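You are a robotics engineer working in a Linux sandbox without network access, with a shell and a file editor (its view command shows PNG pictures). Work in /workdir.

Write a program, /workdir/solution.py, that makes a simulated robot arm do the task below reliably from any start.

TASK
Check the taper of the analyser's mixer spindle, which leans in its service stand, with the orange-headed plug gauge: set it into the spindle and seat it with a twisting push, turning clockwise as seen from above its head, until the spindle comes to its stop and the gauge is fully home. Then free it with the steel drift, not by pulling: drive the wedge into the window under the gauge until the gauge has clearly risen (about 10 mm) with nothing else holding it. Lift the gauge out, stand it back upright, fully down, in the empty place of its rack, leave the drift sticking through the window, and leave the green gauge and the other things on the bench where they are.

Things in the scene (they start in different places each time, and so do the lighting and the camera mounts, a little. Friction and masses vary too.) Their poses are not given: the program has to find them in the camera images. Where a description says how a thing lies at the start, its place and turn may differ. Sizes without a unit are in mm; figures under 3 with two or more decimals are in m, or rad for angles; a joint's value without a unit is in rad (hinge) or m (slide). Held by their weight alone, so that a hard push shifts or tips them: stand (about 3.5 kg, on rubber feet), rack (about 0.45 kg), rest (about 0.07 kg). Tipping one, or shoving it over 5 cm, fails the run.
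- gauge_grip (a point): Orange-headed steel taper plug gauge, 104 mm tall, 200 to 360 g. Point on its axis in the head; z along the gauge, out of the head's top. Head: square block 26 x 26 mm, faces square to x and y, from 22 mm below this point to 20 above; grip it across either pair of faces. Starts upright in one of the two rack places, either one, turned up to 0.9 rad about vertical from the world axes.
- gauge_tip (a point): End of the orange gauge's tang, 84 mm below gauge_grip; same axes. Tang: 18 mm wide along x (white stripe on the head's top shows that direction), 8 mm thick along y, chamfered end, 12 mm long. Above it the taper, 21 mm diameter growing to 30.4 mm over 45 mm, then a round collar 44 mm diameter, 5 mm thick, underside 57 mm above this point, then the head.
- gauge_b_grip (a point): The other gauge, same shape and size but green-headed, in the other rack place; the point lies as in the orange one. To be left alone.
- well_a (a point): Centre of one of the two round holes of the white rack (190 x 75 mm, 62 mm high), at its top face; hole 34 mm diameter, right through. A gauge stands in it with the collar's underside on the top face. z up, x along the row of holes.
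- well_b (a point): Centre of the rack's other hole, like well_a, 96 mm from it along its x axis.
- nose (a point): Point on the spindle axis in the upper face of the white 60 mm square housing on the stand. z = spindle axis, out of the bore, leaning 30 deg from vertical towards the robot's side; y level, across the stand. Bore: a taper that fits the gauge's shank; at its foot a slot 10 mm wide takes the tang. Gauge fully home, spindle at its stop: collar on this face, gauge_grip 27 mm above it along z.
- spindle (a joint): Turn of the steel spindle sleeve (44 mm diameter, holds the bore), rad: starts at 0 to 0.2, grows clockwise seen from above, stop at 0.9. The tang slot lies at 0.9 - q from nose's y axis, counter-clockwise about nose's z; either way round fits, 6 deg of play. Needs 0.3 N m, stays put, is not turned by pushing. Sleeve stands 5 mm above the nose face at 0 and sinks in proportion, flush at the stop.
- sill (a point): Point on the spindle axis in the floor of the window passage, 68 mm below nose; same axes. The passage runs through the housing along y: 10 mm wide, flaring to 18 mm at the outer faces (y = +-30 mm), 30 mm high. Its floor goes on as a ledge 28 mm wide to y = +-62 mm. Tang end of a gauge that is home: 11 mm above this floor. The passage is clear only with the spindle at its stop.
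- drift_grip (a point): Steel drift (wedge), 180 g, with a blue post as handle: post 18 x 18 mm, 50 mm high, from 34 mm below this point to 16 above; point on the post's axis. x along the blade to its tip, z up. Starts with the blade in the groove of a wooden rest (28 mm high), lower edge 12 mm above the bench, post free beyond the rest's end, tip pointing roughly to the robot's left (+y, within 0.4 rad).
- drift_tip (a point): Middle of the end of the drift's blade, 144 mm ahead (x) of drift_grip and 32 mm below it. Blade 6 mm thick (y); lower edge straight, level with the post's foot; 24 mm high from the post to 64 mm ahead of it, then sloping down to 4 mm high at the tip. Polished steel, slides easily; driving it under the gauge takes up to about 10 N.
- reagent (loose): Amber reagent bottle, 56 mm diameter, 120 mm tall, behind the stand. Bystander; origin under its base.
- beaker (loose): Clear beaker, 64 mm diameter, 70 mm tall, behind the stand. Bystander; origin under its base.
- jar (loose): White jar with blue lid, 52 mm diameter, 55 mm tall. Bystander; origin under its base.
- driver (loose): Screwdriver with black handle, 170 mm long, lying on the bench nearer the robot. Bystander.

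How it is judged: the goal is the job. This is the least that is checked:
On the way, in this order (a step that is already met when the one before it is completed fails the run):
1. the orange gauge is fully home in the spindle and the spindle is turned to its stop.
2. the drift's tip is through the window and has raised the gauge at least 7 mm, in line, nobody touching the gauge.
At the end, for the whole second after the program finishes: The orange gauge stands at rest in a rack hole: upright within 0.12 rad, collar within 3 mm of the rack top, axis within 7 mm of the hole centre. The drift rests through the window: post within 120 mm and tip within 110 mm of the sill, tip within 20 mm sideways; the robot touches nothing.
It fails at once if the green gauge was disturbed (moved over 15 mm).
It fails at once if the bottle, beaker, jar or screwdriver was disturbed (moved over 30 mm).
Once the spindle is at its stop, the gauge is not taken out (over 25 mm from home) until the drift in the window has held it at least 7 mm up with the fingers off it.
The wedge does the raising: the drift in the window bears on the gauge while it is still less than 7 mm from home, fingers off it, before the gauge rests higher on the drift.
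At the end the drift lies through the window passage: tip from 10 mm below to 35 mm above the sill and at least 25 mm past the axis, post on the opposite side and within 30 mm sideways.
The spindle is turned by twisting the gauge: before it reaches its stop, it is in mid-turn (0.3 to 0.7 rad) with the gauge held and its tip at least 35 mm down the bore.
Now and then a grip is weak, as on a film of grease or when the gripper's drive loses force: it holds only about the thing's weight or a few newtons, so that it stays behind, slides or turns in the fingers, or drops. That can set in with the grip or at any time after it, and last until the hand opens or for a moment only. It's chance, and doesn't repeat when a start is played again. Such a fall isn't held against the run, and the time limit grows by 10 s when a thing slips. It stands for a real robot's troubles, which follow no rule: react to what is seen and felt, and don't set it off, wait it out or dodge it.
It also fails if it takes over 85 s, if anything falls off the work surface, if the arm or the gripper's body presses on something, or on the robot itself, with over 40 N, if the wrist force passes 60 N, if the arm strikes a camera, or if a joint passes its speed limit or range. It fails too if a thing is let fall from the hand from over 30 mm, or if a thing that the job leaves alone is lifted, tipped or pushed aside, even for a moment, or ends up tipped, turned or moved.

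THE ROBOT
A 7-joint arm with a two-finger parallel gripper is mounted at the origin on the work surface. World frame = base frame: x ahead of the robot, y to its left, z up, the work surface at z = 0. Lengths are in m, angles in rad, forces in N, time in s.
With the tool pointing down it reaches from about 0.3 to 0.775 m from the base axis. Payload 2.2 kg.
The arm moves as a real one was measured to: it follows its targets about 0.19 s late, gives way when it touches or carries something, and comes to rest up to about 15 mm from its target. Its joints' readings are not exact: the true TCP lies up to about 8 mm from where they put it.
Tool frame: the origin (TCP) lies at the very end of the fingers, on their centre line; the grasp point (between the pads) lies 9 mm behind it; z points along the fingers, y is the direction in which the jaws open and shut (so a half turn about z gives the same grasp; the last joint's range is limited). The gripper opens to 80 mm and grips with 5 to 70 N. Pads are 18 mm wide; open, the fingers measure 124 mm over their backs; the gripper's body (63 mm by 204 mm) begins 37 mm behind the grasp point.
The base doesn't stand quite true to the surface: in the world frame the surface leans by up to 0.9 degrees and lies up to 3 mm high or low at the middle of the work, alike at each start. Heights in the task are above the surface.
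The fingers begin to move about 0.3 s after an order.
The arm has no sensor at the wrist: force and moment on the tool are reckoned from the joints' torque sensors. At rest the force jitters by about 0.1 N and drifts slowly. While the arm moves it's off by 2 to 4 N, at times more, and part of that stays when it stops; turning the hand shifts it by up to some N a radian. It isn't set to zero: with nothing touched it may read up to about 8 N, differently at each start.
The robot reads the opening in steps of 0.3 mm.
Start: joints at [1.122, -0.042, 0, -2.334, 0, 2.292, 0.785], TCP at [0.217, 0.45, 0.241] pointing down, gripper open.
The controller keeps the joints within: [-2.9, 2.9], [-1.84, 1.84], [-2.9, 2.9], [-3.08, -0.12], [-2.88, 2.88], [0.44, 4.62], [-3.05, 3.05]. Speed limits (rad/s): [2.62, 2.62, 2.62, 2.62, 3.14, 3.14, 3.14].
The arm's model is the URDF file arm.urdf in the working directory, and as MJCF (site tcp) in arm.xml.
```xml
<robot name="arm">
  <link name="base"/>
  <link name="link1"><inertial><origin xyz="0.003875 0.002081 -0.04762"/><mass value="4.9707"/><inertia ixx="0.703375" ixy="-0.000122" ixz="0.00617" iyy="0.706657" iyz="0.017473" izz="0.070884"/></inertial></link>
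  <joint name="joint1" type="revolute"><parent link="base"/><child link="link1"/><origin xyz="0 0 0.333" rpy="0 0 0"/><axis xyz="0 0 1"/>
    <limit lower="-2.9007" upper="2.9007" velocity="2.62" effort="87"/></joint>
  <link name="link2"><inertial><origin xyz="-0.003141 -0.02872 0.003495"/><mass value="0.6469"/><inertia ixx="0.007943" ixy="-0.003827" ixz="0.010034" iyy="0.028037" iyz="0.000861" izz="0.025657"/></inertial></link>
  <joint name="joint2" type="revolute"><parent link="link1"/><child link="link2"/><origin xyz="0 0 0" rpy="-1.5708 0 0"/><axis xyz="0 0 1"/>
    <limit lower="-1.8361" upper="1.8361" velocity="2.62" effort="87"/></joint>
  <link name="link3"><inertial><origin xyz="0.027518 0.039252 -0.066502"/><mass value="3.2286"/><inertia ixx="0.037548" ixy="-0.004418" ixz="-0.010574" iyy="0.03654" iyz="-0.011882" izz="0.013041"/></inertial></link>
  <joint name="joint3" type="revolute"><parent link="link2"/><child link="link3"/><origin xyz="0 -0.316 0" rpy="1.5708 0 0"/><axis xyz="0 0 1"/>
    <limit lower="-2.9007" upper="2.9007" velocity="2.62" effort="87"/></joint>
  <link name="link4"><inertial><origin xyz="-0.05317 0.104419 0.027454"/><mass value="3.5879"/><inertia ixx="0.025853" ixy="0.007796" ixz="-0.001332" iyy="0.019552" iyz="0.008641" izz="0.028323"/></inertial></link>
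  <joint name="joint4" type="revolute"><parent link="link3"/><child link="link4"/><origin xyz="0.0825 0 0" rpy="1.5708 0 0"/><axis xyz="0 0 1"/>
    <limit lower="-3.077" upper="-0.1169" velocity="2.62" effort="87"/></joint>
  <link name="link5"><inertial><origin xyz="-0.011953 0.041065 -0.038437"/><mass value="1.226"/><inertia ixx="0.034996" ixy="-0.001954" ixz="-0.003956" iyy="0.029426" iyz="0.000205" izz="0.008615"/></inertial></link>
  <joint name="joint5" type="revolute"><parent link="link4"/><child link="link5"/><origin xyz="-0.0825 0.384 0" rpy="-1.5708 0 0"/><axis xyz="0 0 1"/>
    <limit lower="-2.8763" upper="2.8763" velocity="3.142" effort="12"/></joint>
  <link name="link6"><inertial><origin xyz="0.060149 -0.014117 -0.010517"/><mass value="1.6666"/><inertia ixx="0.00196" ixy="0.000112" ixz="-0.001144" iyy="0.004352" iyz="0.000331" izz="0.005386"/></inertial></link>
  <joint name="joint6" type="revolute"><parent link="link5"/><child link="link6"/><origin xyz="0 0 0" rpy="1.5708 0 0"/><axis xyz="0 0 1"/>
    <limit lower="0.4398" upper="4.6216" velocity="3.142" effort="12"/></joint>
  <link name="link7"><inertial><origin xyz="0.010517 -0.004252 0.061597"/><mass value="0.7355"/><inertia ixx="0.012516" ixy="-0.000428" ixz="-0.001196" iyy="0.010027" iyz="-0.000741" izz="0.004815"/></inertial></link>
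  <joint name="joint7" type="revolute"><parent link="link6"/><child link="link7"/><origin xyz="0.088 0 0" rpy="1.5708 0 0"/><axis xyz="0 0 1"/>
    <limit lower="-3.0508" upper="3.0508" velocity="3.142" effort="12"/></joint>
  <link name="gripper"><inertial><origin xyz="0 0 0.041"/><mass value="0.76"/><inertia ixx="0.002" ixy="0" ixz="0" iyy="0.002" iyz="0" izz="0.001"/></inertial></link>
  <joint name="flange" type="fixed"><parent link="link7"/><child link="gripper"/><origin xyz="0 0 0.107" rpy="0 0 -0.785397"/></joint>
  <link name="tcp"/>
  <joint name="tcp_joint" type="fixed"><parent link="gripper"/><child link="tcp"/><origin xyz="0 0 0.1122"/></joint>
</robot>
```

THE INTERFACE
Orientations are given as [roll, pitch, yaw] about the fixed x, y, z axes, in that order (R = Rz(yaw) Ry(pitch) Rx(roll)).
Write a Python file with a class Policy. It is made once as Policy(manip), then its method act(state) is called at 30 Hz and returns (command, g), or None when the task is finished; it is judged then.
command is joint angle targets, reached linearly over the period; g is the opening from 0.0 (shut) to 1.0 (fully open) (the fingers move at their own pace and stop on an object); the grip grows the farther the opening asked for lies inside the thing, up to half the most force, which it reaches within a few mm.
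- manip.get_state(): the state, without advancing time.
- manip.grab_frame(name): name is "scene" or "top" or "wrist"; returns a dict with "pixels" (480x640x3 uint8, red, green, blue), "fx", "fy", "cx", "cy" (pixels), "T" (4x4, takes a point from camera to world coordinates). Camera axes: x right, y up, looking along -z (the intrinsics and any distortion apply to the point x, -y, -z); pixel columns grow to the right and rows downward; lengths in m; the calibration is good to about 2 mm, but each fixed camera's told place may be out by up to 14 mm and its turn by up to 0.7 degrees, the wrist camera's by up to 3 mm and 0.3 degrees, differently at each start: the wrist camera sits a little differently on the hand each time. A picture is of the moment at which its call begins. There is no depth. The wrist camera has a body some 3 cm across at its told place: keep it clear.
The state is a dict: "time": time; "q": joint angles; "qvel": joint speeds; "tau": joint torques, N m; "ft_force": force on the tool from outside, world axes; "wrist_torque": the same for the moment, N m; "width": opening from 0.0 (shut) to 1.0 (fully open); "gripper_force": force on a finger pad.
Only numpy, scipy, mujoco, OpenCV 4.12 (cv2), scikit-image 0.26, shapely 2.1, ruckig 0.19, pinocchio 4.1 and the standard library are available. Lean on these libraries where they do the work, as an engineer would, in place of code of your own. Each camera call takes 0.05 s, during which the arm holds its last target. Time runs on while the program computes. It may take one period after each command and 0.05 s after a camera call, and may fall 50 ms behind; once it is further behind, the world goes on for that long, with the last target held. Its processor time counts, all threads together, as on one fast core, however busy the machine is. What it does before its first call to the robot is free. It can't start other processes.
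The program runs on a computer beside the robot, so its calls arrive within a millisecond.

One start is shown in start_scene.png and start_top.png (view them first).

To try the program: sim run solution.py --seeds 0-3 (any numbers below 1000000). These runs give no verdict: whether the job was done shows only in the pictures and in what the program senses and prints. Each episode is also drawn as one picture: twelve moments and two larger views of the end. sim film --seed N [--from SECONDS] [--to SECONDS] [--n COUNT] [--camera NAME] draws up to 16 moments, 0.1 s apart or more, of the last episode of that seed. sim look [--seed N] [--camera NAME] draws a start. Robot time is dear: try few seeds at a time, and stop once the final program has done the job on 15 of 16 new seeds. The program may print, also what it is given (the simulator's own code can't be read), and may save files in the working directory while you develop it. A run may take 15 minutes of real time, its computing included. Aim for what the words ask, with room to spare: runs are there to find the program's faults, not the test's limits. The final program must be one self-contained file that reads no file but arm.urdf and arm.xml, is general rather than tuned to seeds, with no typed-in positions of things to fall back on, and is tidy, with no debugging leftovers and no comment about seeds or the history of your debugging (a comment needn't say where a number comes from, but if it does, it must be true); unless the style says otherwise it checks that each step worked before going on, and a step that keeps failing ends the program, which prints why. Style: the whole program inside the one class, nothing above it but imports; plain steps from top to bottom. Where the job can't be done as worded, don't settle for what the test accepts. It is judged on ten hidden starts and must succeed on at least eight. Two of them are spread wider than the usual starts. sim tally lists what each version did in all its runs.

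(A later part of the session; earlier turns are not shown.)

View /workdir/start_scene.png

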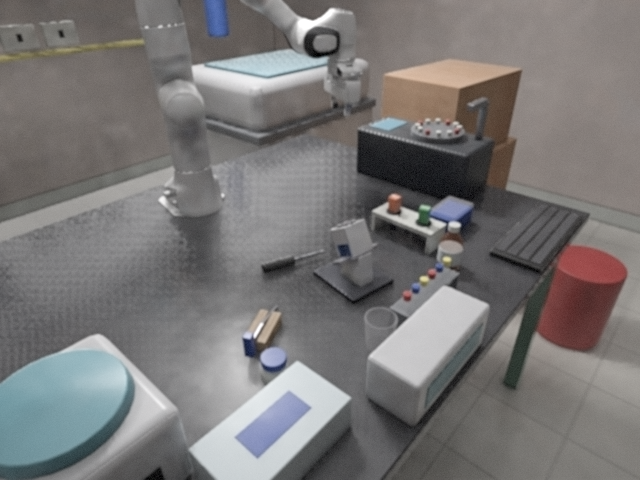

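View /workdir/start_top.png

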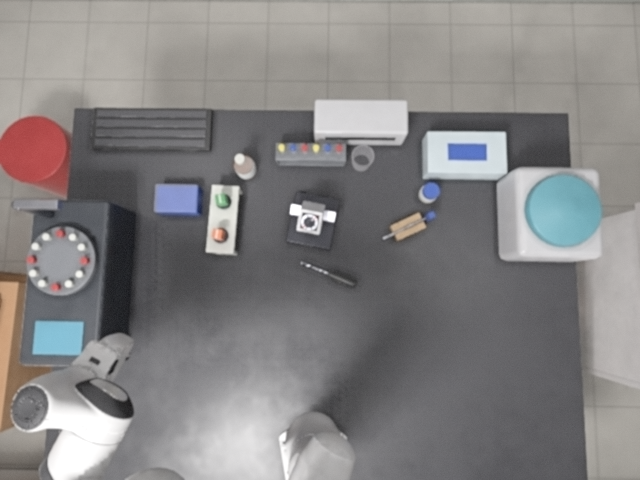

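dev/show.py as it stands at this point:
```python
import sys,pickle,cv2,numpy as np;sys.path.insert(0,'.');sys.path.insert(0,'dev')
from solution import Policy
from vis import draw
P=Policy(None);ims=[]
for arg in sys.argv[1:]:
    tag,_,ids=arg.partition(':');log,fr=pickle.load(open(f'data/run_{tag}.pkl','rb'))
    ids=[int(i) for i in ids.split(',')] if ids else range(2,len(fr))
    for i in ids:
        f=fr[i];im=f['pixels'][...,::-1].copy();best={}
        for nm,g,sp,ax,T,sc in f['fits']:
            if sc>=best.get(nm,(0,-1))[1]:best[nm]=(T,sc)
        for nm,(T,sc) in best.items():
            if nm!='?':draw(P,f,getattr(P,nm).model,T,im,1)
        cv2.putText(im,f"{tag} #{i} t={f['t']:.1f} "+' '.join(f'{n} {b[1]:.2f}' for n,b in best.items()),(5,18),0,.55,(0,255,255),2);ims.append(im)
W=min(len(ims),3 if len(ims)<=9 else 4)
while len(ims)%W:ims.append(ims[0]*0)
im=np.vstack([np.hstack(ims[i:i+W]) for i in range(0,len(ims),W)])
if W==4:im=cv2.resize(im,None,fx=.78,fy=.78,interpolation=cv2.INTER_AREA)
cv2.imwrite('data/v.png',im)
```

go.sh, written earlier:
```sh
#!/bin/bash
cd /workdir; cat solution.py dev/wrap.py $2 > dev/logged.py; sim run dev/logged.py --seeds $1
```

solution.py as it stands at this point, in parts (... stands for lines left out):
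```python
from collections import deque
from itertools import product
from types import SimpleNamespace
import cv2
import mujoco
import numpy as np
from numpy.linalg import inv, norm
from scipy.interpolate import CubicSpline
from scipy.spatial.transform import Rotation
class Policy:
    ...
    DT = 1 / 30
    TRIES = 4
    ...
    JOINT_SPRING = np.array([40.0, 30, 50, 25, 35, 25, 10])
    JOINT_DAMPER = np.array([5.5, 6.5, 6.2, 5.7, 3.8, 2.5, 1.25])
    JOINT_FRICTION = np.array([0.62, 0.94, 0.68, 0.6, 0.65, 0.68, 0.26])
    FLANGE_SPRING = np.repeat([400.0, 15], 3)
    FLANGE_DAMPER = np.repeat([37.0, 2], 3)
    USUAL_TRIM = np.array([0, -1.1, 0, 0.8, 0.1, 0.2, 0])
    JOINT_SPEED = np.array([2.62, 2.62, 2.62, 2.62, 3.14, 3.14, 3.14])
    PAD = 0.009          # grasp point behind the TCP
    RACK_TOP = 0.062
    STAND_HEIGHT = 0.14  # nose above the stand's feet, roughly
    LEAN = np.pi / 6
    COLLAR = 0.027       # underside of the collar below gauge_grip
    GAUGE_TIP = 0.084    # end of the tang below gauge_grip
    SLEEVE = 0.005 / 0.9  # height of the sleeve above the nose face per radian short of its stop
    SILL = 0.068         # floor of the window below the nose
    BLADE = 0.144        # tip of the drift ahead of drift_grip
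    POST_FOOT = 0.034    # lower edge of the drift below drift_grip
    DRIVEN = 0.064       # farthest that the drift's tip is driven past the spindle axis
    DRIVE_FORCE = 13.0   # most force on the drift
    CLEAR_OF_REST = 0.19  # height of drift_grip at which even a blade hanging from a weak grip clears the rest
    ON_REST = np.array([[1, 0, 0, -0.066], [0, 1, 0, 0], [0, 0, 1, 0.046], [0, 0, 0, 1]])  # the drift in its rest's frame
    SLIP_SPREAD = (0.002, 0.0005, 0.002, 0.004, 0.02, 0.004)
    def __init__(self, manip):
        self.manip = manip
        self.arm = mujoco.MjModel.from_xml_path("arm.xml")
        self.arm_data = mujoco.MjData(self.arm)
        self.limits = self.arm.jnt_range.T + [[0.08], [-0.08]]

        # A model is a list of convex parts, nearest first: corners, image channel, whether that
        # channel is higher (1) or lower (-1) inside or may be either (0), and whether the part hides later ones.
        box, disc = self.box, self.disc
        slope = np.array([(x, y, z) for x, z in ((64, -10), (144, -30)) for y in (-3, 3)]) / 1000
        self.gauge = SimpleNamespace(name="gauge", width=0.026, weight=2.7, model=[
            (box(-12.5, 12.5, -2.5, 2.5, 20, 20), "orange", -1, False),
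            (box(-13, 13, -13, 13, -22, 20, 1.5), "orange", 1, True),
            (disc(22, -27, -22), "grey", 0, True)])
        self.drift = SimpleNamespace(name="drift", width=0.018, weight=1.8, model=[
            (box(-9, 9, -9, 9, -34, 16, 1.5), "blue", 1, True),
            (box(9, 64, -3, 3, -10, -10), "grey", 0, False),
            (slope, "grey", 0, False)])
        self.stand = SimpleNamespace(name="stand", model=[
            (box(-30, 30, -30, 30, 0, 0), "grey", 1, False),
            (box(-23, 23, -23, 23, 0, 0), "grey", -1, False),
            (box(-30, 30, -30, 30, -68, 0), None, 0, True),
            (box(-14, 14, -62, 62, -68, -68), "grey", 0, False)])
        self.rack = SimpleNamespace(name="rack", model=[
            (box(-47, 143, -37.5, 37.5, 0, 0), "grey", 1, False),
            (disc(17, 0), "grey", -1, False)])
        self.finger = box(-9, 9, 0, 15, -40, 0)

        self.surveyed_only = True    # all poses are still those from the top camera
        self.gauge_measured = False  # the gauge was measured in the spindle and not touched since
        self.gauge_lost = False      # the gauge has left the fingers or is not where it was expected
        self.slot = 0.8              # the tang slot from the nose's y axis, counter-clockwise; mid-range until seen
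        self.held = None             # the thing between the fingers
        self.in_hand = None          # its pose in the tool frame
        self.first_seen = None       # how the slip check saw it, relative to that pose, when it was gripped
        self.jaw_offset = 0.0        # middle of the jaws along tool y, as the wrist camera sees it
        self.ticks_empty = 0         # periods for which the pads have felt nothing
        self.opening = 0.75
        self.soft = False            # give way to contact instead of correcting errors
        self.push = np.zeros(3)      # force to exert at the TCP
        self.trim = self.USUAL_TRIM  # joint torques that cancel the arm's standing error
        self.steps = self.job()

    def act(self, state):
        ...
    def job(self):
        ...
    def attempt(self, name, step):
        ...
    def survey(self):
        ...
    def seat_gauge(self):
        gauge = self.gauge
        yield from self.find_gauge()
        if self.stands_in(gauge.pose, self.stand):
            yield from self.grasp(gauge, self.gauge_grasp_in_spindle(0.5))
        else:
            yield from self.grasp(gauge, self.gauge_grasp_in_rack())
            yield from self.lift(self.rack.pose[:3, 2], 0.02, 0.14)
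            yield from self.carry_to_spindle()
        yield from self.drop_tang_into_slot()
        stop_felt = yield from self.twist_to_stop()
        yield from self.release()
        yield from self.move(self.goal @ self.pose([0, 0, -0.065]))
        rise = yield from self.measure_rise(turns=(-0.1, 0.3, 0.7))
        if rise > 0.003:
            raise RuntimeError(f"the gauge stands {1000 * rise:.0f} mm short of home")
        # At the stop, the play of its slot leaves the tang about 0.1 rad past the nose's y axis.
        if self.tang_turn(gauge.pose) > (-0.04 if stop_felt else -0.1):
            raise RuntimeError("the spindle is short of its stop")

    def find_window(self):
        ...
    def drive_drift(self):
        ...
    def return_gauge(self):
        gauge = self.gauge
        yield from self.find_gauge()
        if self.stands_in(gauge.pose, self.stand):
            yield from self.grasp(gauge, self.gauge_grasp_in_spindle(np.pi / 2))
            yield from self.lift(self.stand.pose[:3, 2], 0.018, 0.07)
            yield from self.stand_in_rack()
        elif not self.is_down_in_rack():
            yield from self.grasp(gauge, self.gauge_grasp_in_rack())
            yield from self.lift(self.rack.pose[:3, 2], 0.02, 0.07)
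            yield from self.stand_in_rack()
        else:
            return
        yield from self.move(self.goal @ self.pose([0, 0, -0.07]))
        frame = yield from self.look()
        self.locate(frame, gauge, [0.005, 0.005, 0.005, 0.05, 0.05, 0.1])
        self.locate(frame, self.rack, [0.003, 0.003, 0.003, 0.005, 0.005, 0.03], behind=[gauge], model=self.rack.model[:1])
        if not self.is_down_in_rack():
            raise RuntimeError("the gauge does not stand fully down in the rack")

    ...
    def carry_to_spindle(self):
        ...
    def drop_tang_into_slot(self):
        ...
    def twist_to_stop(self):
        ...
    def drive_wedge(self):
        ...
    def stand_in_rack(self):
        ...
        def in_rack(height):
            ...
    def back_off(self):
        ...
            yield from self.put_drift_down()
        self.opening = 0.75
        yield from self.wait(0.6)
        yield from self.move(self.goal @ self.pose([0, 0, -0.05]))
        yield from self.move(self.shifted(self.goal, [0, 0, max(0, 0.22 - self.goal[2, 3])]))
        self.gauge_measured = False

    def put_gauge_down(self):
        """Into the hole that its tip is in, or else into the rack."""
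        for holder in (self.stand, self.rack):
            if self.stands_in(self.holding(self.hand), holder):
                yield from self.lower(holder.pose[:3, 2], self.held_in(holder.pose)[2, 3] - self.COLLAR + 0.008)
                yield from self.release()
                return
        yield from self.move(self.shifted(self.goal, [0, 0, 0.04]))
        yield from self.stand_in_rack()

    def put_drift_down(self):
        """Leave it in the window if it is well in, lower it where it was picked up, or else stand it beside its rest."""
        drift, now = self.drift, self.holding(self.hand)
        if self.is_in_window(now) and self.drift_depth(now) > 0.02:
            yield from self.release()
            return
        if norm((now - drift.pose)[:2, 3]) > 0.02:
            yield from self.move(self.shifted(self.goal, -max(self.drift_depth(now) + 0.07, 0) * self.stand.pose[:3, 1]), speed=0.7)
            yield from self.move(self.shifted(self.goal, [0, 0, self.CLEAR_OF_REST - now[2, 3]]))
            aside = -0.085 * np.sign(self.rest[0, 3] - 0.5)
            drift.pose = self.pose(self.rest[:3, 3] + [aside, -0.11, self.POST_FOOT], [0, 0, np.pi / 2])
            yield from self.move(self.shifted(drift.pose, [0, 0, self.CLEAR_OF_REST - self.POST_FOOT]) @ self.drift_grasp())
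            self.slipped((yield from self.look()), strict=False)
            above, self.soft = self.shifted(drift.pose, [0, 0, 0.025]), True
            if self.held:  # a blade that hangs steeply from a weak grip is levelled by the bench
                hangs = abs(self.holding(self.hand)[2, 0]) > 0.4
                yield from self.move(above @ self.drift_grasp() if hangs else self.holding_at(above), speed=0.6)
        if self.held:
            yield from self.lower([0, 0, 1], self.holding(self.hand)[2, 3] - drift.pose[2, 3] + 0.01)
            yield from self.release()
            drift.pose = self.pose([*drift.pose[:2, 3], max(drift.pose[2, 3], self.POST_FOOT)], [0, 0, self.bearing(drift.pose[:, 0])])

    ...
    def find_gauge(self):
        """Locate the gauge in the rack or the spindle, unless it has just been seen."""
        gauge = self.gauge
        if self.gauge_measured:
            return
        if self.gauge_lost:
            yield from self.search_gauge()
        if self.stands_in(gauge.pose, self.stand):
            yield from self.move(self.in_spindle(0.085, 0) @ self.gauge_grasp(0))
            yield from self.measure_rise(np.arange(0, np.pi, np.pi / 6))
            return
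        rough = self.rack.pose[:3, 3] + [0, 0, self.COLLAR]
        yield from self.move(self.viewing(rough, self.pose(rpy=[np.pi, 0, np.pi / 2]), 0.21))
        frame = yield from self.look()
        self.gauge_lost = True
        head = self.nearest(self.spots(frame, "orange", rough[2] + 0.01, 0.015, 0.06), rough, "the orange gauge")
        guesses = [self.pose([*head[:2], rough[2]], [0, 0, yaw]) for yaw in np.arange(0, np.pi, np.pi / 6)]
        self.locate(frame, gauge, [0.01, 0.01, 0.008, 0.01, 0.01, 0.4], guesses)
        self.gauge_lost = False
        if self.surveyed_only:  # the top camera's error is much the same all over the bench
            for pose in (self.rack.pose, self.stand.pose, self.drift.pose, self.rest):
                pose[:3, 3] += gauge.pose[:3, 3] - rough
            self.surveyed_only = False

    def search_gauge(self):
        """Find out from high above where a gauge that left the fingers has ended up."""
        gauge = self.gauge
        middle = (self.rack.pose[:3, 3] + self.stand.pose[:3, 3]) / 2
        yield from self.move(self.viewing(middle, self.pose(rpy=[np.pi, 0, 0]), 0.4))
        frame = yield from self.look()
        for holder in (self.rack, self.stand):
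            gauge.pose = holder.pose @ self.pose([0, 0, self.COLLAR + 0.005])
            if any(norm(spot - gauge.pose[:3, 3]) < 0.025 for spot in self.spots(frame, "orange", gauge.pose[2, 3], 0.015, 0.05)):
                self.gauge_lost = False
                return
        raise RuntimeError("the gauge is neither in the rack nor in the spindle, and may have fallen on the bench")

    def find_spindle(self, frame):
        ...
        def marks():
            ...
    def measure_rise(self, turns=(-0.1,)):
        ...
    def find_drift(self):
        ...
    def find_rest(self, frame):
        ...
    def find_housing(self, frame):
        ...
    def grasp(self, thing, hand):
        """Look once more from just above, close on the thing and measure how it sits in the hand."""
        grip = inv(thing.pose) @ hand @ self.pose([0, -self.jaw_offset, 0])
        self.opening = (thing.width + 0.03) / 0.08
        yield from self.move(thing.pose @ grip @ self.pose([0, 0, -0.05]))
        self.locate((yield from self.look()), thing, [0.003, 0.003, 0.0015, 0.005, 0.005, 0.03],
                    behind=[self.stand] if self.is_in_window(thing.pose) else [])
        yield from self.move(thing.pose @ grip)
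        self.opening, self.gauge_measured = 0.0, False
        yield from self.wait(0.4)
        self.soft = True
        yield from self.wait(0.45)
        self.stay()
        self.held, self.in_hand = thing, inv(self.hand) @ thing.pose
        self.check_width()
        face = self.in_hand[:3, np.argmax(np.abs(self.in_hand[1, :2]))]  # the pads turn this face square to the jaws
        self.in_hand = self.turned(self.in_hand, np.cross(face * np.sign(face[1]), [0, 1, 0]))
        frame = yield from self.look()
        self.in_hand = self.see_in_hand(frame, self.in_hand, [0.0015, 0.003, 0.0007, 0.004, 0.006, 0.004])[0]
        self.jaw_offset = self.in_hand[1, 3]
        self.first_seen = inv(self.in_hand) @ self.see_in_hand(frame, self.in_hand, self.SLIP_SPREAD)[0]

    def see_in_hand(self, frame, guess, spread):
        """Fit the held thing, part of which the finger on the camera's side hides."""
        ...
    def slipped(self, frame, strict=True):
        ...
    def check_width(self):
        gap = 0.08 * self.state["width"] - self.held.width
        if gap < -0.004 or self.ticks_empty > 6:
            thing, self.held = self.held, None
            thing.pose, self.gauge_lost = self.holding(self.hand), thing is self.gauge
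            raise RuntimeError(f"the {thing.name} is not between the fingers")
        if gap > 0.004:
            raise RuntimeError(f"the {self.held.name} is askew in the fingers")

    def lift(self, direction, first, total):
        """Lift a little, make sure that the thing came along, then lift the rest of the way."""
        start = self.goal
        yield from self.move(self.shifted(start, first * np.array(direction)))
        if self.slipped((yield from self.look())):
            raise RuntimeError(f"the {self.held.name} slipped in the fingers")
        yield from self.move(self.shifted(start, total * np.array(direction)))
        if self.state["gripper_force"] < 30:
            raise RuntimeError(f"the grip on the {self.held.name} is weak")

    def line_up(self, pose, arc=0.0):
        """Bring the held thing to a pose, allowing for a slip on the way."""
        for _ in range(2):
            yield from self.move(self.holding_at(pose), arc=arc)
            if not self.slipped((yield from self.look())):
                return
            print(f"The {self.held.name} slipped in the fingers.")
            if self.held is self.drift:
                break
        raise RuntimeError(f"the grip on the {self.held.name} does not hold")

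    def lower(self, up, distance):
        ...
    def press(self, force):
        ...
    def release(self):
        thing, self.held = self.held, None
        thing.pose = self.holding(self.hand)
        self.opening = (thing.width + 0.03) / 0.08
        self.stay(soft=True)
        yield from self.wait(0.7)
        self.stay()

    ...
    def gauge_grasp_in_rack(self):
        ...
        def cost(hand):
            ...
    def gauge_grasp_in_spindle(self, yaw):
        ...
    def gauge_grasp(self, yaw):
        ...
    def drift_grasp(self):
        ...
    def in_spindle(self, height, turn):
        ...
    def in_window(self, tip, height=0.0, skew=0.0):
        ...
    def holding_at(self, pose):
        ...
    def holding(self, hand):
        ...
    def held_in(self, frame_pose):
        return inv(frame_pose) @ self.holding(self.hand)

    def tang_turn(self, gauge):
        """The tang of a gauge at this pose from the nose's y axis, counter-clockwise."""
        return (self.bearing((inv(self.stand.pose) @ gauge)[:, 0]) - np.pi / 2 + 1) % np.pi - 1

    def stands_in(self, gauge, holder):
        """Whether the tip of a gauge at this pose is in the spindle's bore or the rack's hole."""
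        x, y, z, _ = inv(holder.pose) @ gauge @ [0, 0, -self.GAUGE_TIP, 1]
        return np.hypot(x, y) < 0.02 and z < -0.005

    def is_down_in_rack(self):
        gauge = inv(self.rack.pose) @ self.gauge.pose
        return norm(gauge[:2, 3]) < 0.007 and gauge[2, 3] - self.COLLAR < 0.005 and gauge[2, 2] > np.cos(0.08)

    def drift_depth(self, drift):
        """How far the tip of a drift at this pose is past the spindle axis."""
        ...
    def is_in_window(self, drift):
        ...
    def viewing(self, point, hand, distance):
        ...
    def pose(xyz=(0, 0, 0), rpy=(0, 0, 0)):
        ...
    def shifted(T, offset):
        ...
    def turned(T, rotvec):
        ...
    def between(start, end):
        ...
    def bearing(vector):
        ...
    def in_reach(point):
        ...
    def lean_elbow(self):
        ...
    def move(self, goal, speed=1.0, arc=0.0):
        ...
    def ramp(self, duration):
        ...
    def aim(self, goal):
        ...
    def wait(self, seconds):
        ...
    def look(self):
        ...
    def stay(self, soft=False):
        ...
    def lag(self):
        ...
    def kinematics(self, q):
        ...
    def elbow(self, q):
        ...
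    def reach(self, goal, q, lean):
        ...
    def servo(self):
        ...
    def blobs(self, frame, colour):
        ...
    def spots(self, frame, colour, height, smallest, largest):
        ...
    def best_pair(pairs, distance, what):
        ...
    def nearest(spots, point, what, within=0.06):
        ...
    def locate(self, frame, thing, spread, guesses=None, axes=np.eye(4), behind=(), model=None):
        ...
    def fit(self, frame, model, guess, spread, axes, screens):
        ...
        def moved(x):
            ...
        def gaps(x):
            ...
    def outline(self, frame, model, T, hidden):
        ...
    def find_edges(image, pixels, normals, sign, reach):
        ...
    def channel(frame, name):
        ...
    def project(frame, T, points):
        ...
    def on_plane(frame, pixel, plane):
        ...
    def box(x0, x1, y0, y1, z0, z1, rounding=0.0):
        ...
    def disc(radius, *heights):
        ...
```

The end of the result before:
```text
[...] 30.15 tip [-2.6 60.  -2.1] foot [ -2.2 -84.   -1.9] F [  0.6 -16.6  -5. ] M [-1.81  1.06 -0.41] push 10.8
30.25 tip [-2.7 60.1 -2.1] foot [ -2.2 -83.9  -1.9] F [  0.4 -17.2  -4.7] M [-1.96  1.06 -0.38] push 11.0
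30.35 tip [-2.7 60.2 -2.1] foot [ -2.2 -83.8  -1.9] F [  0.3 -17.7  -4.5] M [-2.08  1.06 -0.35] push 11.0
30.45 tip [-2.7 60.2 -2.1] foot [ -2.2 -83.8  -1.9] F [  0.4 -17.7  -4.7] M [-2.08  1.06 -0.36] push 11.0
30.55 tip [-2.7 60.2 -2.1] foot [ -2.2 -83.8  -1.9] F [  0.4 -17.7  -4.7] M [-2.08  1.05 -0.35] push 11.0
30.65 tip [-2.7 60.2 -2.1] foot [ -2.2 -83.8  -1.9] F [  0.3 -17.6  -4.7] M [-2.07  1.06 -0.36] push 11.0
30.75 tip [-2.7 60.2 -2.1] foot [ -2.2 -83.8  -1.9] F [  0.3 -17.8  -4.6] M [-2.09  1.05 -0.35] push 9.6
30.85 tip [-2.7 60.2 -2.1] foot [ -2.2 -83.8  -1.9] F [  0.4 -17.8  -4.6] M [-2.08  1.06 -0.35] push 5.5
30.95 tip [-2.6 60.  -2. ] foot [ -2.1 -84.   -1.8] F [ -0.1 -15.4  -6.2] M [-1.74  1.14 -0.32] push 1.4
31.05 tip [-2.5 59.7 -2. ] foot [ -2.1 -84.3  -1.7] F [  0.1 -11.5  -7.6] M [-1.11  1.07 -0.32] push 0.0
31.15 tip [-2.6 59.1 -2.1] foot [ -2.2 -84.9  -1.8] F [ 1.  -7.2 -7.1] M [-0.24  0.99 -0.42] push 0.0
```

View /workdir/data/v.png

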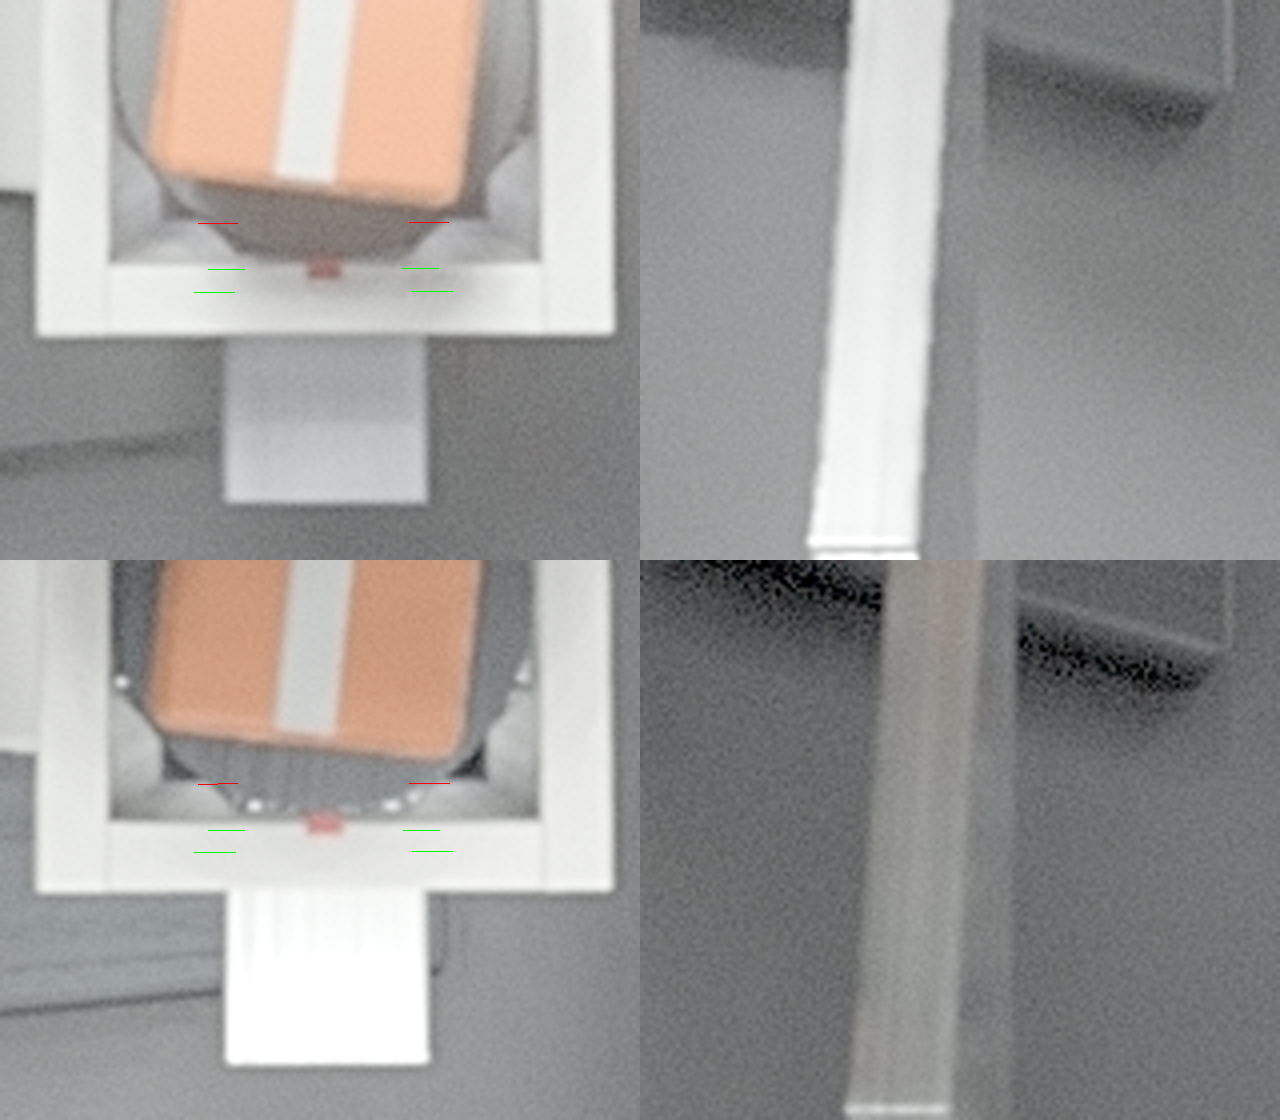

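```bash
cd /workdir && cat > dev/planA.py <<'EOF'
PLAN={'e917':{('lift',3):(-0.1,9,.1)},
      '10a2':{('lift',3):(1.0,9,.08)}}
class Policy(Policy):
    def find_spindle(s,f):
        super().find_spindle(f)
        if hashlib.md5(s.frames[1]['T'].tobytes()).hexdigest()[:4]=='e917': s.slot+=0.25
EOF
cat dev/inj.py dev/planA.py > dev/x.py; dev/go.sh 100-101 dev/x.py 2>&1 | cut -c1-170
```

```text
seed 100: ran (47.52 s, 0.25 s of it while the program computed)
  peaks (forces smoothed over 0.04 s; joint_speed as a share of its limit): {'wrist_N': 15.54, 'joint_speed': 0.62}
  printed:
    2.5 #2 gauge [471.5 286.3  86.3] [ -0.3  -0.3 -12.6] sc 0.95
    3.5 #3 gauge [469.8 287.2  88.2] [ -0.3  -0.5 -12.7] sc 0.84
    5.8 #5   hand gauge px 0.5 sc 0.86 f 35
    8.3 #6   hand gauge px 1.2 sc 0.89 f 35
    8.3 #6 stand [605.2  49.6 142.7] [ -1.6 -30.3  -2.3] sc 0.97
    9.1 #7   hand gauge px 1.7 sc 0.93 f 35
    15.1 #8 stand [605.7  51.8 142.2] [ -1.6 -30.2  -2.3] sc 0.85
    15.1 #8 gauge [591.8  53.2 164.4] [-30.4  -1.9  80.7] sc 0.88
       RISE [-0.8 -0.  -0.8] [-0.3 -0.2 -7. ]
    18.0 #9 stand [605.6  46.4 140.7] [ -1.7 -30.1  -2.1] sc 0.96
    20.4 #10 drift [ 353.7 -402.6   51.4] [-0.1  0.4 73.5] sc 0.95
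    21.4 #11 drift [ 353.7 -401.6   51.6] [-0.2  0.5 73.5] sc 0.89
    23.6 #13   hand drift px 1.4 sc 0.92 f 35
    26.3 #14   hand drift px 0.8 sc 0.90 f 35
    33.9 #15 stand [606.5  48.2 143.5] [ -1.7 -30.2  -2.3] sc 0.94
    33.9 #15 gauge [586.3  50.  172.5] [-33.1  -0.2  85. ] sc 0.87
       RISE [-1.6  0.2  8.3] [ 0.5 -2.9 -2.5]
    The drift holds the gauge 8.3 mm up.
    34.6 #16 gauge [586.4  49.6 171.7] [-33.2  -0.3  85.6] sc 0.88
    >>> inject lift at 36.2 (-0.1, 9, 0.1)
    36.9 #18   hand gauge px 1.2 sc 0.95 f 17
    Trying to put the gauge back: the grip on the gauge is weak.
    37.8 #19   hand gauge px 1.6 sc 0.97 f 4
    39.9 #20   hand gauge px 12.0 sc 0.03 f 0 SLIP [0. 0. 0.] [0. 0. 0.] 0.18
    Trying to put the gauge back: cannot make out how the gauge sits in the fingers.
    Trying to put the gauge back: the gauge is neither in the rack nor in the spindle, and may have fallen on the bench.
    Trying to put the gauge back: the gauge is neither in the rack nor in the spindle, and may have fallen on the bench.
    Stopped: could not put the gauge back in 4 tries
    saved e917 weak [(37.0, 5), (37.1, 5), (37.2, 5), (37.3, 5), (37.4, 5), (37.5, 5), (37.6, 5), (37.7, 4), (37.8, 4), (38.0, 4), (38.0, 4), (38.1, 4)]
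seed 101: ran (47.95 s, 0.05 s of it while the program computed)
  peaks (forces smoothed over 0.04 s; joint_speed as a share of its limit): {'wrist_N': 14.42, 'joint_speed': 0.62}
  printed:
    2.8 #2 gauge [486.1 345.   87. ] [-0.4 -0.4  5.1] sc 0.99
    3.7 #3 gauge [485.9 345.4  88.1] [-0.4 -0.4  4.6] sc 0.89
    6.0 #5   hand gauge px 0.5 sc 0.86 f 35
    8.8 #6   hand gauge px 2.1 sc 0.90 f 35
    8.8 #6 stand [614.3  22.4 143.4] [ -1.8 -30.    3.4] sc 0.91
    9.5 #7   hand gauge px 2.0 sc 0.96 f 35
    15.3 #8 stand [614.7  24.4 143.3] [ -1.9 -30.    3.5] sc 0.88
    15.3 #8 gauge [601.2  24.3 166.3] [-31.   -1.1  86.6] sc 0.92
       RISE [ 0.3 -0.5 -0.3] [-0.7 -0.9 -6.5]
    17.9 #9 stand [614.6  20.2 141.8] [ -2.  -30.    3.6] sc 0.84
    20.4 #10 drift [ 541.8 -297.4   49.1] [  0.2   0.1 115.1] sc 0.95
    21.4 #11 drift [ 541.1 -296.1   50.8] [  0.1   0.  114.9] sc 0.85
    23.6 #13   hand drift px 0.3 sc 0.88 f 35
    26.1 #14   hand drift px 2.6 sc 0.79 f 35
    33.6 #15 stand [615.8  22.  144.6] [ -2.  -30.    3.5] sc 0.99
    33.6 #15 gauge [595.5  21.8 174.1] [-32.   -2.3  86.9] sc 0.86
       RISE [-1.8  0.   8.6] [ 0.7 -1.9 -6.9]
    The drift holds the gauge 8.6 mm up.
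    34.2 #16 gauge [595.6  21.6 173.1] [-32.   -2.4  87.3] sc 0.88
    >>> inject lift at 36.9 (1.0, 9, 0.08)
    36.5 #18   hand gauge px 0.3 sc 0.93 f 35
    Trying to put the gauge back: the gauge is not between the fingers.
    Trying to put the gauge back: the gauge is neither in the rack nor in the spindle, and may have fallen on the bench.
    Trying to put the gauge back: the gauge is neither in the rack nor in the spindle, and may have fallen on the bench.
    Trying to put the gauge back: the gauge is neither in the rack nor in the spindle, and may have fallen on the bench.
    Stopped: could not put the gauge back in 4 tries
    saved 10a2 weak [(37.5, 2), (37.6, 2), (37.7, 2), (37.8, 2), (37.9, 2), (38.0, 2), (38.1, 1), (38.2, 0), (38.3, 0), (38.4, 0)]
seed 100 drawn, picture: /workdir/pics/film_37_100.png
seed 101 drawn, picture: /workdir/pics/film_37_101.png
2 run
```

```bash
cd /workdir && sim film --seed 100 --from 37.5 --to 41 --n 12 --camera scene; sim film --seed 101 --from 37.3 --to 39.5 --n 12 --camera wrist; python3 dev/show.py e917:19,20,21 10a2:18,19,20
```

View /workdir/data/v.png

```text
picture: /workdir/pics/part_5_100.png
picture: /workdir/pics/part_6_101.png
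```

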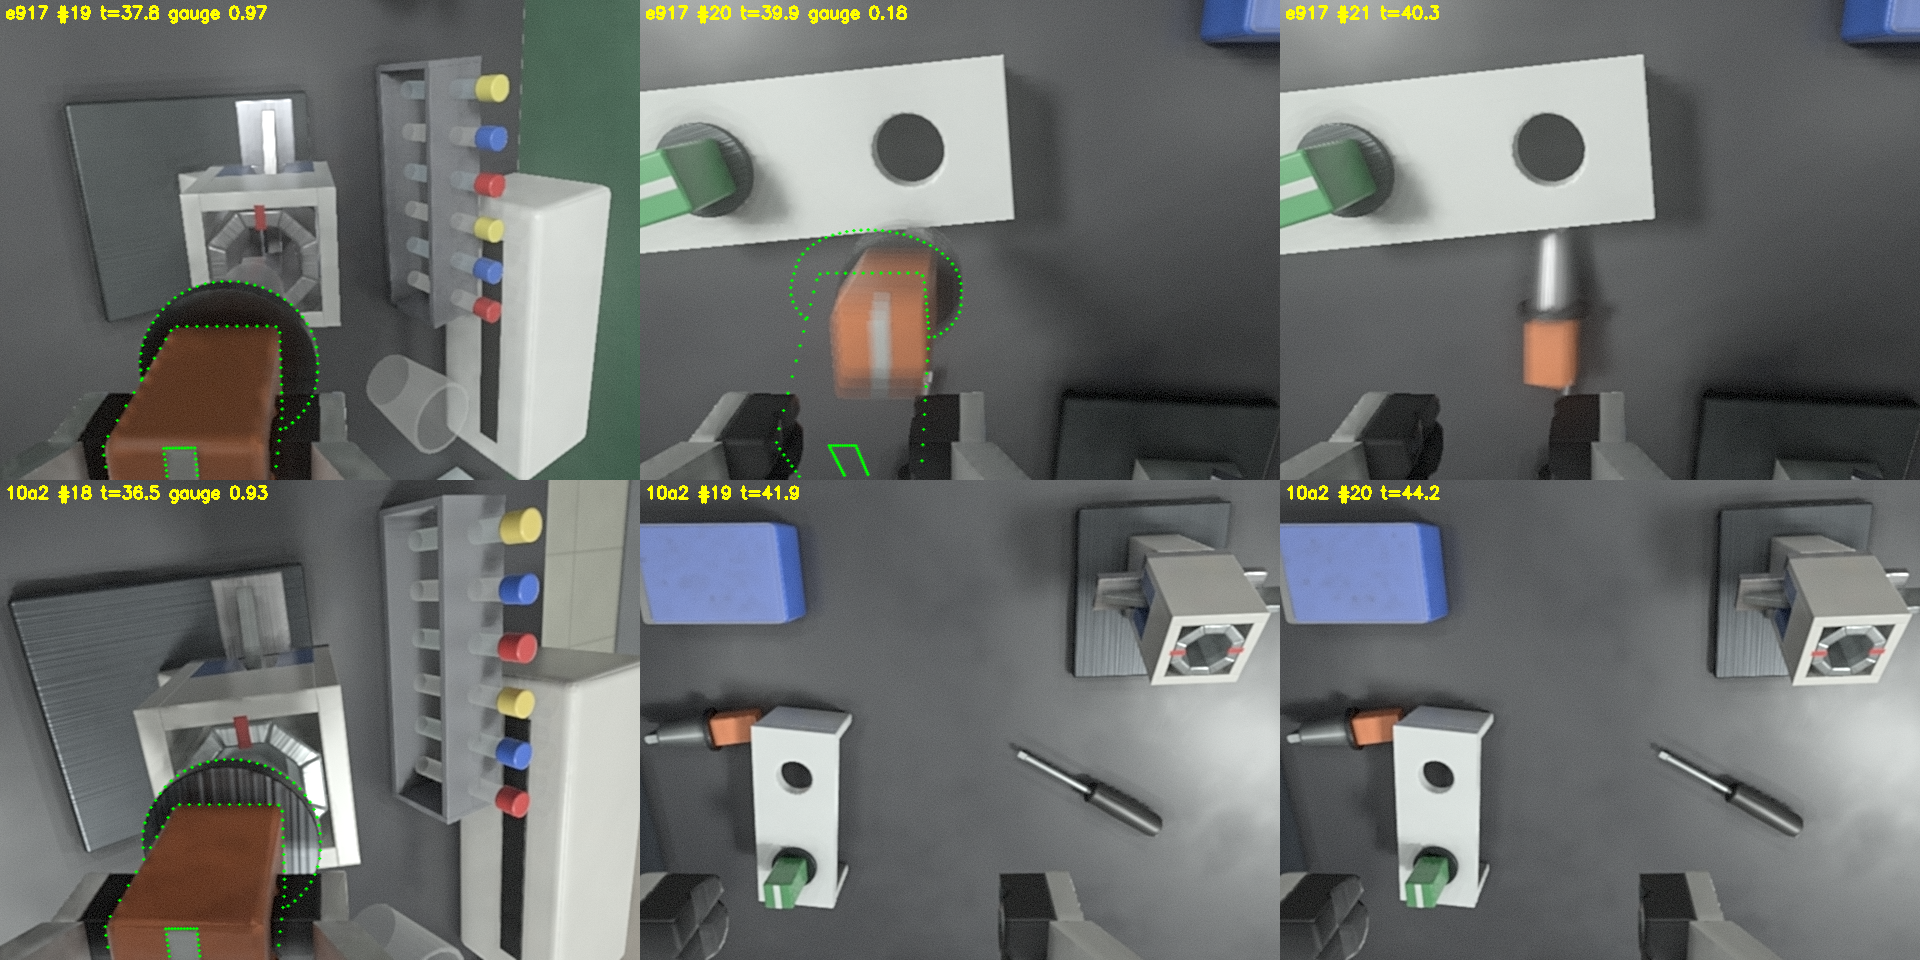

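```bash
cd /workdir && python3 - <<'EOF'
s=open('solution.py').read()
def rep(a,b,n=1):
    global s
    assert s.count(a)==n,(a,s.count(a))
    s=s.replace(a,b)
rep('''        self.gauge_lost = False      # the gauge has left the fingers or is not where it was expected
''','')
a=s.index('    def put_gauge_down'); b=s.index('    def put_drift_down')
s=s[:a]+'''    def put_gauge_down(self):
        """Into the hole that its tip is in or over, or else into the rack."""
        holder = self.nearest_holder(self.holding(self.hand))
        held = self.held_in(holder.pose)
        x, y, z, _ = held @ [0, 0, -self.GAUGE_TIP, 1]
        if np.hypot(x, y) > 0.025:
            yield from self.move(self.shifted(self.goal, [0, 0, 0.04]))
            yield from self.stand_in_rack()
            return
        if z > -0.005:
            for height in (held[2, 3] + 0.005, self.COLLAR + 0.025):
                yield from self.move(self.holding_at(holder.pose @ self.pose([0, 0, height], [0, 0, self.bearing(held[:, 0])])))
        yield from self.lower(holder.pose[:3, 2], self.held_in(holder.pose)[2, 3] - self.COLLAR + 0.008)
        yield from self.release()

'''+s[b:]
a=s.index('        if self.gauge_lost:\n'); b=s.index('            yield from self.move(self.in_spindle(0.085, 0)')
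s=s[:a]+'''        if self.nearest_holder(gauge.pose) is self.stand:
            gauge.pose = self.in_spindle(0.005, 0)
'''+s[b:]
rep('''        self.gauge_lost = True
''','')
rep('''        self.gauge_lost = False
        if self.surveyed''','''        if self.surveyed''')
a=s.index('    def search_gauge'); b=s.index('    def find_spindle')
s=s[:a]+s[b:]
rep('rough, "the orange gauge")','rough, "the orange gauge in the rack")')
rep('''            thing.pose, self.gauge_lost = self.holding(self.hand), thing is self.gauge
''','''            thing.pose = self.holding(self.hand)
''')
rep('''        if self.stands_in(gauge.pose, self.stand):
''','''        if self.nearest_holder(gauge.pose) is self.stand:
''',2)
a=s.index('    def stands_in'); b=s.index('    def is_down_in_rack')
s=s[:a]+'''    def nearest_holder(self, gauge):
        """The stand or the rack, whichever is nearer to a gauge at this pose."""
        return min((self.stand, self.rack), key=lambda holder: norm((holder.pose - gauge)[:2, 3]))

'''+s[b:]
a=s.index('    def lift('); b=s.index('    def line_up')
s=s[:a]+'''    def lift(self, direction, first, total):
        """Lift a little and then the rest of the way, making sure that the thing comes along in a firm grip."""
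        start = self.goal
        for distance in (first, total):
            yield from self.move(self.shifted(start, distance * np.array(direction)))
            if distance == first and self.slipped((yield from self.look())):
                raise RuntimeError(f"the {self.held.name} slipped in the fingers")
            if self.state["gripper_force"] < 30:
                raise RuntimeError(f"the grip on the {self.held.name} is weak")

'''+s[b:]
open('solution.py','w').write(s)
EOF
grep -n "stands_in\|gauge_lost" solution.py
cat > dev/planA.py <<'EOF'
PLAN={'e917':{('lift',3):(1.0,9,.13)},
      '10a2':{('lift',1):(1.3,9,.13),('lift',4):(0.75,9,.0)}}
class Policy(Policy):
    def find_spindle(s,f):
        super().find_spindle(f)
        if hashlib.md5(s.frames[1]['T'].tobytes()).hexdigest()[:4]=='e917': s.slot+=0.4
EOF
cat dev/inj.py dev/planA.py > dev/x.py; dev/go.sh 100-101 dev/x.py 2>&1 | cut -c1-170
```

```text
seed 100: ran (49.13 s)
  peaks (forces smoothed over 0.04 s; joint_speed as a share of its limit): {'wrist_N': 21.4, 'joint_speed': 0.62}
  printed:
    2.5 #2 gauge [471.5 286.3  86.3] [  0.3   0.3 167.2] sc 0.96
    3.5 #3 gauge [469.7 287.2  88.2] [  0.3   0.4 167.3] sc 0.85
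    5.7 #5   hand gauge px 0.6 sc 0.87 f 35
    8.3 #6   hand gauge px 0.7 sc 0.91 f 35
    8.3 #6 stand [605.2  49.6 142.7] [ -1.6 -30.3  -2.3] sc 0.97
    9.2 #7   hand gauge px 1.0 sc 0.91 f 35
    19.4 #8 stand [605.7  51.8 142.2] [ -1.6 -30.2  -2.3] sc 0.85
    19.4 #8 gauge [591.8  53.2 164.5] [-30.2  -1.9  80.8] sc 0.89
       RISE [-0.8 -0.  -0.7] [-0.2 -0.  -6.9]
    22.2 #9 stand [605.5  46.4 140.7] [ -1.6 -30.1  -2.2] sc 0.95
    24.7 #10 drift [ 353.7 -402.5   51.5] [-0.1  0.3 73.5] sc 0.94
    25.6 #11 drift [ 353.7 -401.6   51.5] [-0.2  0.5 73.5] sc 0.9
    27.8 #13   hand drift px 2.1 sc 0.91 f 35
    30.6 #14   hand drift px 0.9 sc 0.92 f 35
    38.1 #15 stand [606.6  48.2 143.4] [ -1.6 -30.2  -2.3] sc 0.94
    38.1 #15 gauge [586.3  50.  172.4] [-33.2  -0.1  85.2] sc 0.88
       RISE [-1.6  0.2  8.3] [ 0.5 -3.  -2.3]
    The drift holds the gauge 8.3 mm up.
    38.8 #16 gauge [586.4  49.8 171.8] [-33.2  -0.2  85.7] sc 0.88
    >>> inject lift at 41.5 (1.0, 9, 0.13)
    41.1 #18   hand gauge px 1.3 sc 0.95 f 35
    43.2 #19   hand gauge px 1.4 sc 0.87 f 6
    43.2 #19 rack [471.2 286.   63.6] [   0.1    0.1 -174.5] sc 0.95
    44.1 #20   hand gauge px 1.1 sc 0.91 f 6
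    47.8 #21 gauge [472.  285.   86.9] [-1.1  0.2 89.6] sc 0.88
    47.8 #21 rack [470.7 287.4  64.2] [   0.1    0.1 -174.5] sc 0.92
    Done: gauge seated, freed with the drift and back in its rack.
    saved e917 weak [(42.0, 17), (42.1, 6), (42.2, 6), (42.4, 6), (42.5, 6), (42.5, 6), (42.6, 6), (42.8, 6), (42.9, 6), (43.0, 6), (43.0, 6), (43.1, 6)]
seed 101: ran (58.7 s, 0.22 s of it while the program computed)
  peaks (forces smoothed over 0.04 s; joint_speed as a share of its limit): {'wrist_N': 14.87, 'joint_speed': 0.62}
  printed:
    2.8 #2 gauge [486.2 345.   87. ] [   0.4    0.3 -175.2] sc 0.99
    3.7 #3 gauge [485.9 345.5  88.2] [   0.4    0.4 -175.5] sc 0.89
    >>> inject lift at 6.6 (1.3, 9, 0.13)
    6.0 #5   hand gauge px 0.8 sc 0.88 f 35
    Trying to seat the gauge: the gauge is not between the fingers.
    10.1 #6 gauge [485.9 343.8  86.2] [-0.3 -0.1 51.5] sc 0.92
    11.4 #7 gauge [487.7 345.2  87.8] [-0.3 -0.2 51.5] sc 0.89
    13.7 #9   hand gauge px 1.7 sc 0.87 f 35
    16.5 #10   hand gauge px 2.4 sc 0.94 f 35
    16.5 #10 stand [614.3  22.4 143.4] [ -1.8 -30.    3.4] sc 0.93
    17.2 #11   hand gauge px 2.2 sc 0.96 f 35
    23.0 #12 stand [614.7  24.4 143.3] [ -1.9 -30.    3.5] sc 0.87
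    23.0 #12 gauge [601.2  24.4 166.2] [-31.   -1.   86.7] sc 0.92
       RISE [ 0.2 -0.5 -0.5] [-0.6 -1.  -6.5]
    25.6 #13 stand [614.7  20.1 141.7] [ -2.  -30.    3.6] sc 0.84
    28.1 #14 drift [ 541.8 -297.4   49.1] [  0.2   0.1 115.1] sc 0.95
    29.1 #15 drift [ 541.1 -296.1   50.7] [  0.2  -0.  115. ] sc 0.83
    31.2 #17   hand drift px 0.3 sc 0.88 f 35
    33.7 #18   hand drift px 2.8 sc 0.78 f 35
    41.2 #19 stand [615.8  22.  144.6] [ -2.  -30.    3.5] sc 1.0
    41.2 #19 gauge [595.5  21.8 174.1] [-31.9  -2.3  86.9] sc 0.85
       RISE [-1.8  0.   8.7] [ 0.7 -1.9 -6.9]
    The drift holds the gauge 8.6 mm up.
    41.8 #20 gauge [595.6  21.6 173. ] [-32.   -2.4  87.3] sc 0.89
    >>> inject lift at 44.3 (0.75, 9, 0.0)
    44.1 #22   hand gauge px 37.8 sc 0.67 f 17 SLIP [-1.6 -0.  19.1] [0.2 1.1 0. ] 0.85
    Trying to put the gauge back: the gauge slipped in the fingers.
    44.5 #23   hand gauge px 0.5 sc 0.85 f 17
    47.8 #24 stand [616.   21.8 144.7] [ -2.1 -30.1   3.4] sc 0.97
    47.8 #24 gauge [595.5  21.7 175. ] [ 31.6   2.7 -93.6] sc 0.85
       RISE [-1.8  0.1  9.5] [ -0.9   1.5 172.5]
    48.4 #25 gauge [595.5  21.4 173.5] [ 31.6   2.9 -93. ] sc 0.87
    50.7 #27   hand gauge px 0.3 sc 0.95 f 35
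    53.1 #28   hand gauge px 0.6 sc 0.89 f 35
    53.1 #28 rack [485.8 343.8  63.7] [ -0.    0.1 174.3] sc 1.0
    53.9 #29   hand gauge px 0.4 sc 0.86 f 35
    57.3 #30 gauge [486.3 343.1  87.6] [  1.   -0.6 -89.8] sc 0.9
    57.3 #30 rack [485.9 345.5  64.2] [ -0.    0.1 174.4] sc 0.95
    Done: gauge seated, freed with the drift and back in its rack.
    saved 10a2 weak [(7.2, 12), (7.3, 0), (7.4, 0), (7.5, 0), (43.5, 18), (43.6, 17), (43.7, 17), (43.8, 17), (43.9, 17), (44.0, 18), (44.1, 17), (44.4, 17)]
seed 100 drawn, picture: /workdir/pics/film_39_100.png
seed 101 drawn, picture: /workdir/pics/film_39_101.png
2 run
```

```bash
cd /workdir && python3 - <<'EOF'
s=open('solution.py').read()
def rep(a,b,n=1):
    global s
    assert s.count(a)==n,(a,s.count(a))
    s=s.replace(a,b)
a=s.index('    def lift('); b=s.index('    def line_up')
s=s[:a]+'''    def check_firm(self):
        if self.state["gripper_force"] < 30:
            raise RuntimeError(f"the grip on the {self.held.name} is weak")

    def lift(self, direction, first, total):
        """Lift a little, make sure that the thing came along, then lift the rest of the way."""
        start = self.goal
        yield from self.move(self.shifted(start, first * np.array(direction)))
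        if self.slipped((yield from self.look())):
            raise RuntimeError(f"the {self.held.name} slipped in the fingers")
        self.check_firm()
        yield from self.move(self.shifted(start, total * np.array(direction)))
        self.check_firm()

'''+s[b:]
rep('''self.in_hand, self.SLIP_SPREAD)[0]

''','''self.in_hand, self.SLIP_SPREAD)[0]
        self.check_firm()

''')
open('solution.py','w').write(s)
EOF
cat > dev/x.py <<'EOF'
class Policy(Policy):
    n=0
    def check_firm(s):
        s.n+=1
        if s.n in (3,7,13): raise RuntimeError('FORCED %d'%s.n)
        super().check_firm()
EOF
dev/go.sh 104 dev/x.py 2>&1 | cut -c1-170
```

```text
seed 104: ran (74.26 s, 0.23 s of it while the program computed)
  peaks (forces smoothed over 0.04 s; joint_speed as a share of its limit): {'wrist_N': 13.33, 'joint_speed': 0.62}
  printed:
    3.0 #2 gauge [594.8 184.3  87.9] [-0.3 -0.1 -0.8] sc 0.9
    4.0 #3 gauge [594.1 184.9  89.3] [-0.3 -0.3 -1.5] sc 0.82
    6.2 #5   hand gauge px 0.6 sc 0.87 f 35
    Trying to seat the gauge: FORCED 3.
    7.4 #6   hand gauge px 1.0 sc 0.84 f 35
    13.7 #7 gauge [596.4 183.8  88.7] [-0.5 -0.4 -2.2] sc 0.94
    14.6 #8 gauge [596.  184.3  89.5] [-0.5 -0.5 -2.2] sc 0.83
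    16.9 #10   hand gauge px 0.6 sc 0.83 f 35
    19.2 #11   hand gauge px 2.5 sc 0.94 f 35
    19.2 #11 stand [608.8  51.2 143.2] [ -1.6 -30.5  -7.5] sc 0.99
    20.0 #12   hand gauge px 2.5 sc 0.93 f 35
    25.9 #13 stand [609.7  52.6 143.1] [ -1.8 -30.5  -7.4] sc 0.91
    25.9 #13 gauge [596.   55.3 166.2] [-30.5  -1.8  75.5] sc 0.89
       RISE [-0.4 -0.1 -0. ] [-0.3  0.  -7. ]
    28.9 #14 stand [608.3  47.1 141.5] [ -1.8 -30.4  -7.3] sc 0.93
    33.4 #15 drift [ 597.3 -372.3   49.3] [-0.1  0.2 88.3] sc 0.89
    34.3 #16 drift [ 596.6 -370.    50.4] [-0.1  0.1 88.2] sc 0.81
    Trying to drive the drift: FORCED 7.
    36.2 #18   hand drift px 0.3 sc 0.75 f 35
    40.5 #19 drift [ 597.6 -372.4   49.1] [-0.1  0.3 88.3] sc 0.91
    41.5 #20 drift [ 597.  -370.3   50.6] [-0.1  0.2 88.1] sc 0.84
    43.7 #22   hand drift px 0.8 sc 0.68 f 35
    47.0 #23   hand drift px 4.0 sc 0.72 f 35
    54.5 #24 stand [609.2  49.3 143.8] [ -1.8 -30.5  -7.5] sc 0.96
    54.5 #24 gauge [589.4  52.8 172.5] [-32.7  -1.2  78. ] sc 0.88
       RISE [-1.7  0.1  8. ] [ 0.6 -2.2 -4.5]
    The drift holds the gauge 8.0 mm up.
    55.2 #25 gauge [589.3  52.8 171.7] [-32.8  -1.3  78.4] sc 0.88
    57.5 #27   hand gauge px 0.1 sc 0.88 f 35
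    Trying to put the gauge back: FORCED 13.
    58.4 #28   hand gauge px 0.5 sc 0.91 f 35
    63.4 #29 stand [609.3  49.4 144. ] [ -1.8 -30.5  -7.6] sc 0.92
    63.4 #29 gauge [589.7  52.9 173.2] [  31.9    3.3 -104.8] sc 0.86
       RISE [-1.6  0.2  8.2] [ -0.9   1.4 172.1]
    64.1 #30 gauge [589.5  52.7 171.9] [  32.     3.3 -104.3] sc 0.87
    66.4 #32   hand gauge px 0.2 sc 0.91 f 35
    68.3 #33   hand gauge px 0.4 sc 0.90 f 35
    68.3 #33 rack [595.1 183.7  64.8] [  0.    0.  176.3] sc 1.0
    69.2 #34   hand gauge px 0.5 sc 0.83 f 35
    72.8 #35 gauge [596.6 183.7  90.3] [  0.7  -0.7 -90. ] sc 0.88
    72.8 #35 rack [595.1 185.4  65.6] [  0.1   0.1 176.4] sc 0.95
    Done: gauge seated, freed with the drift and back in its rack.
    saved f74f weak []
seed 104 drawn, picture: /workdir/pics/film_40_104.png
1 run
```

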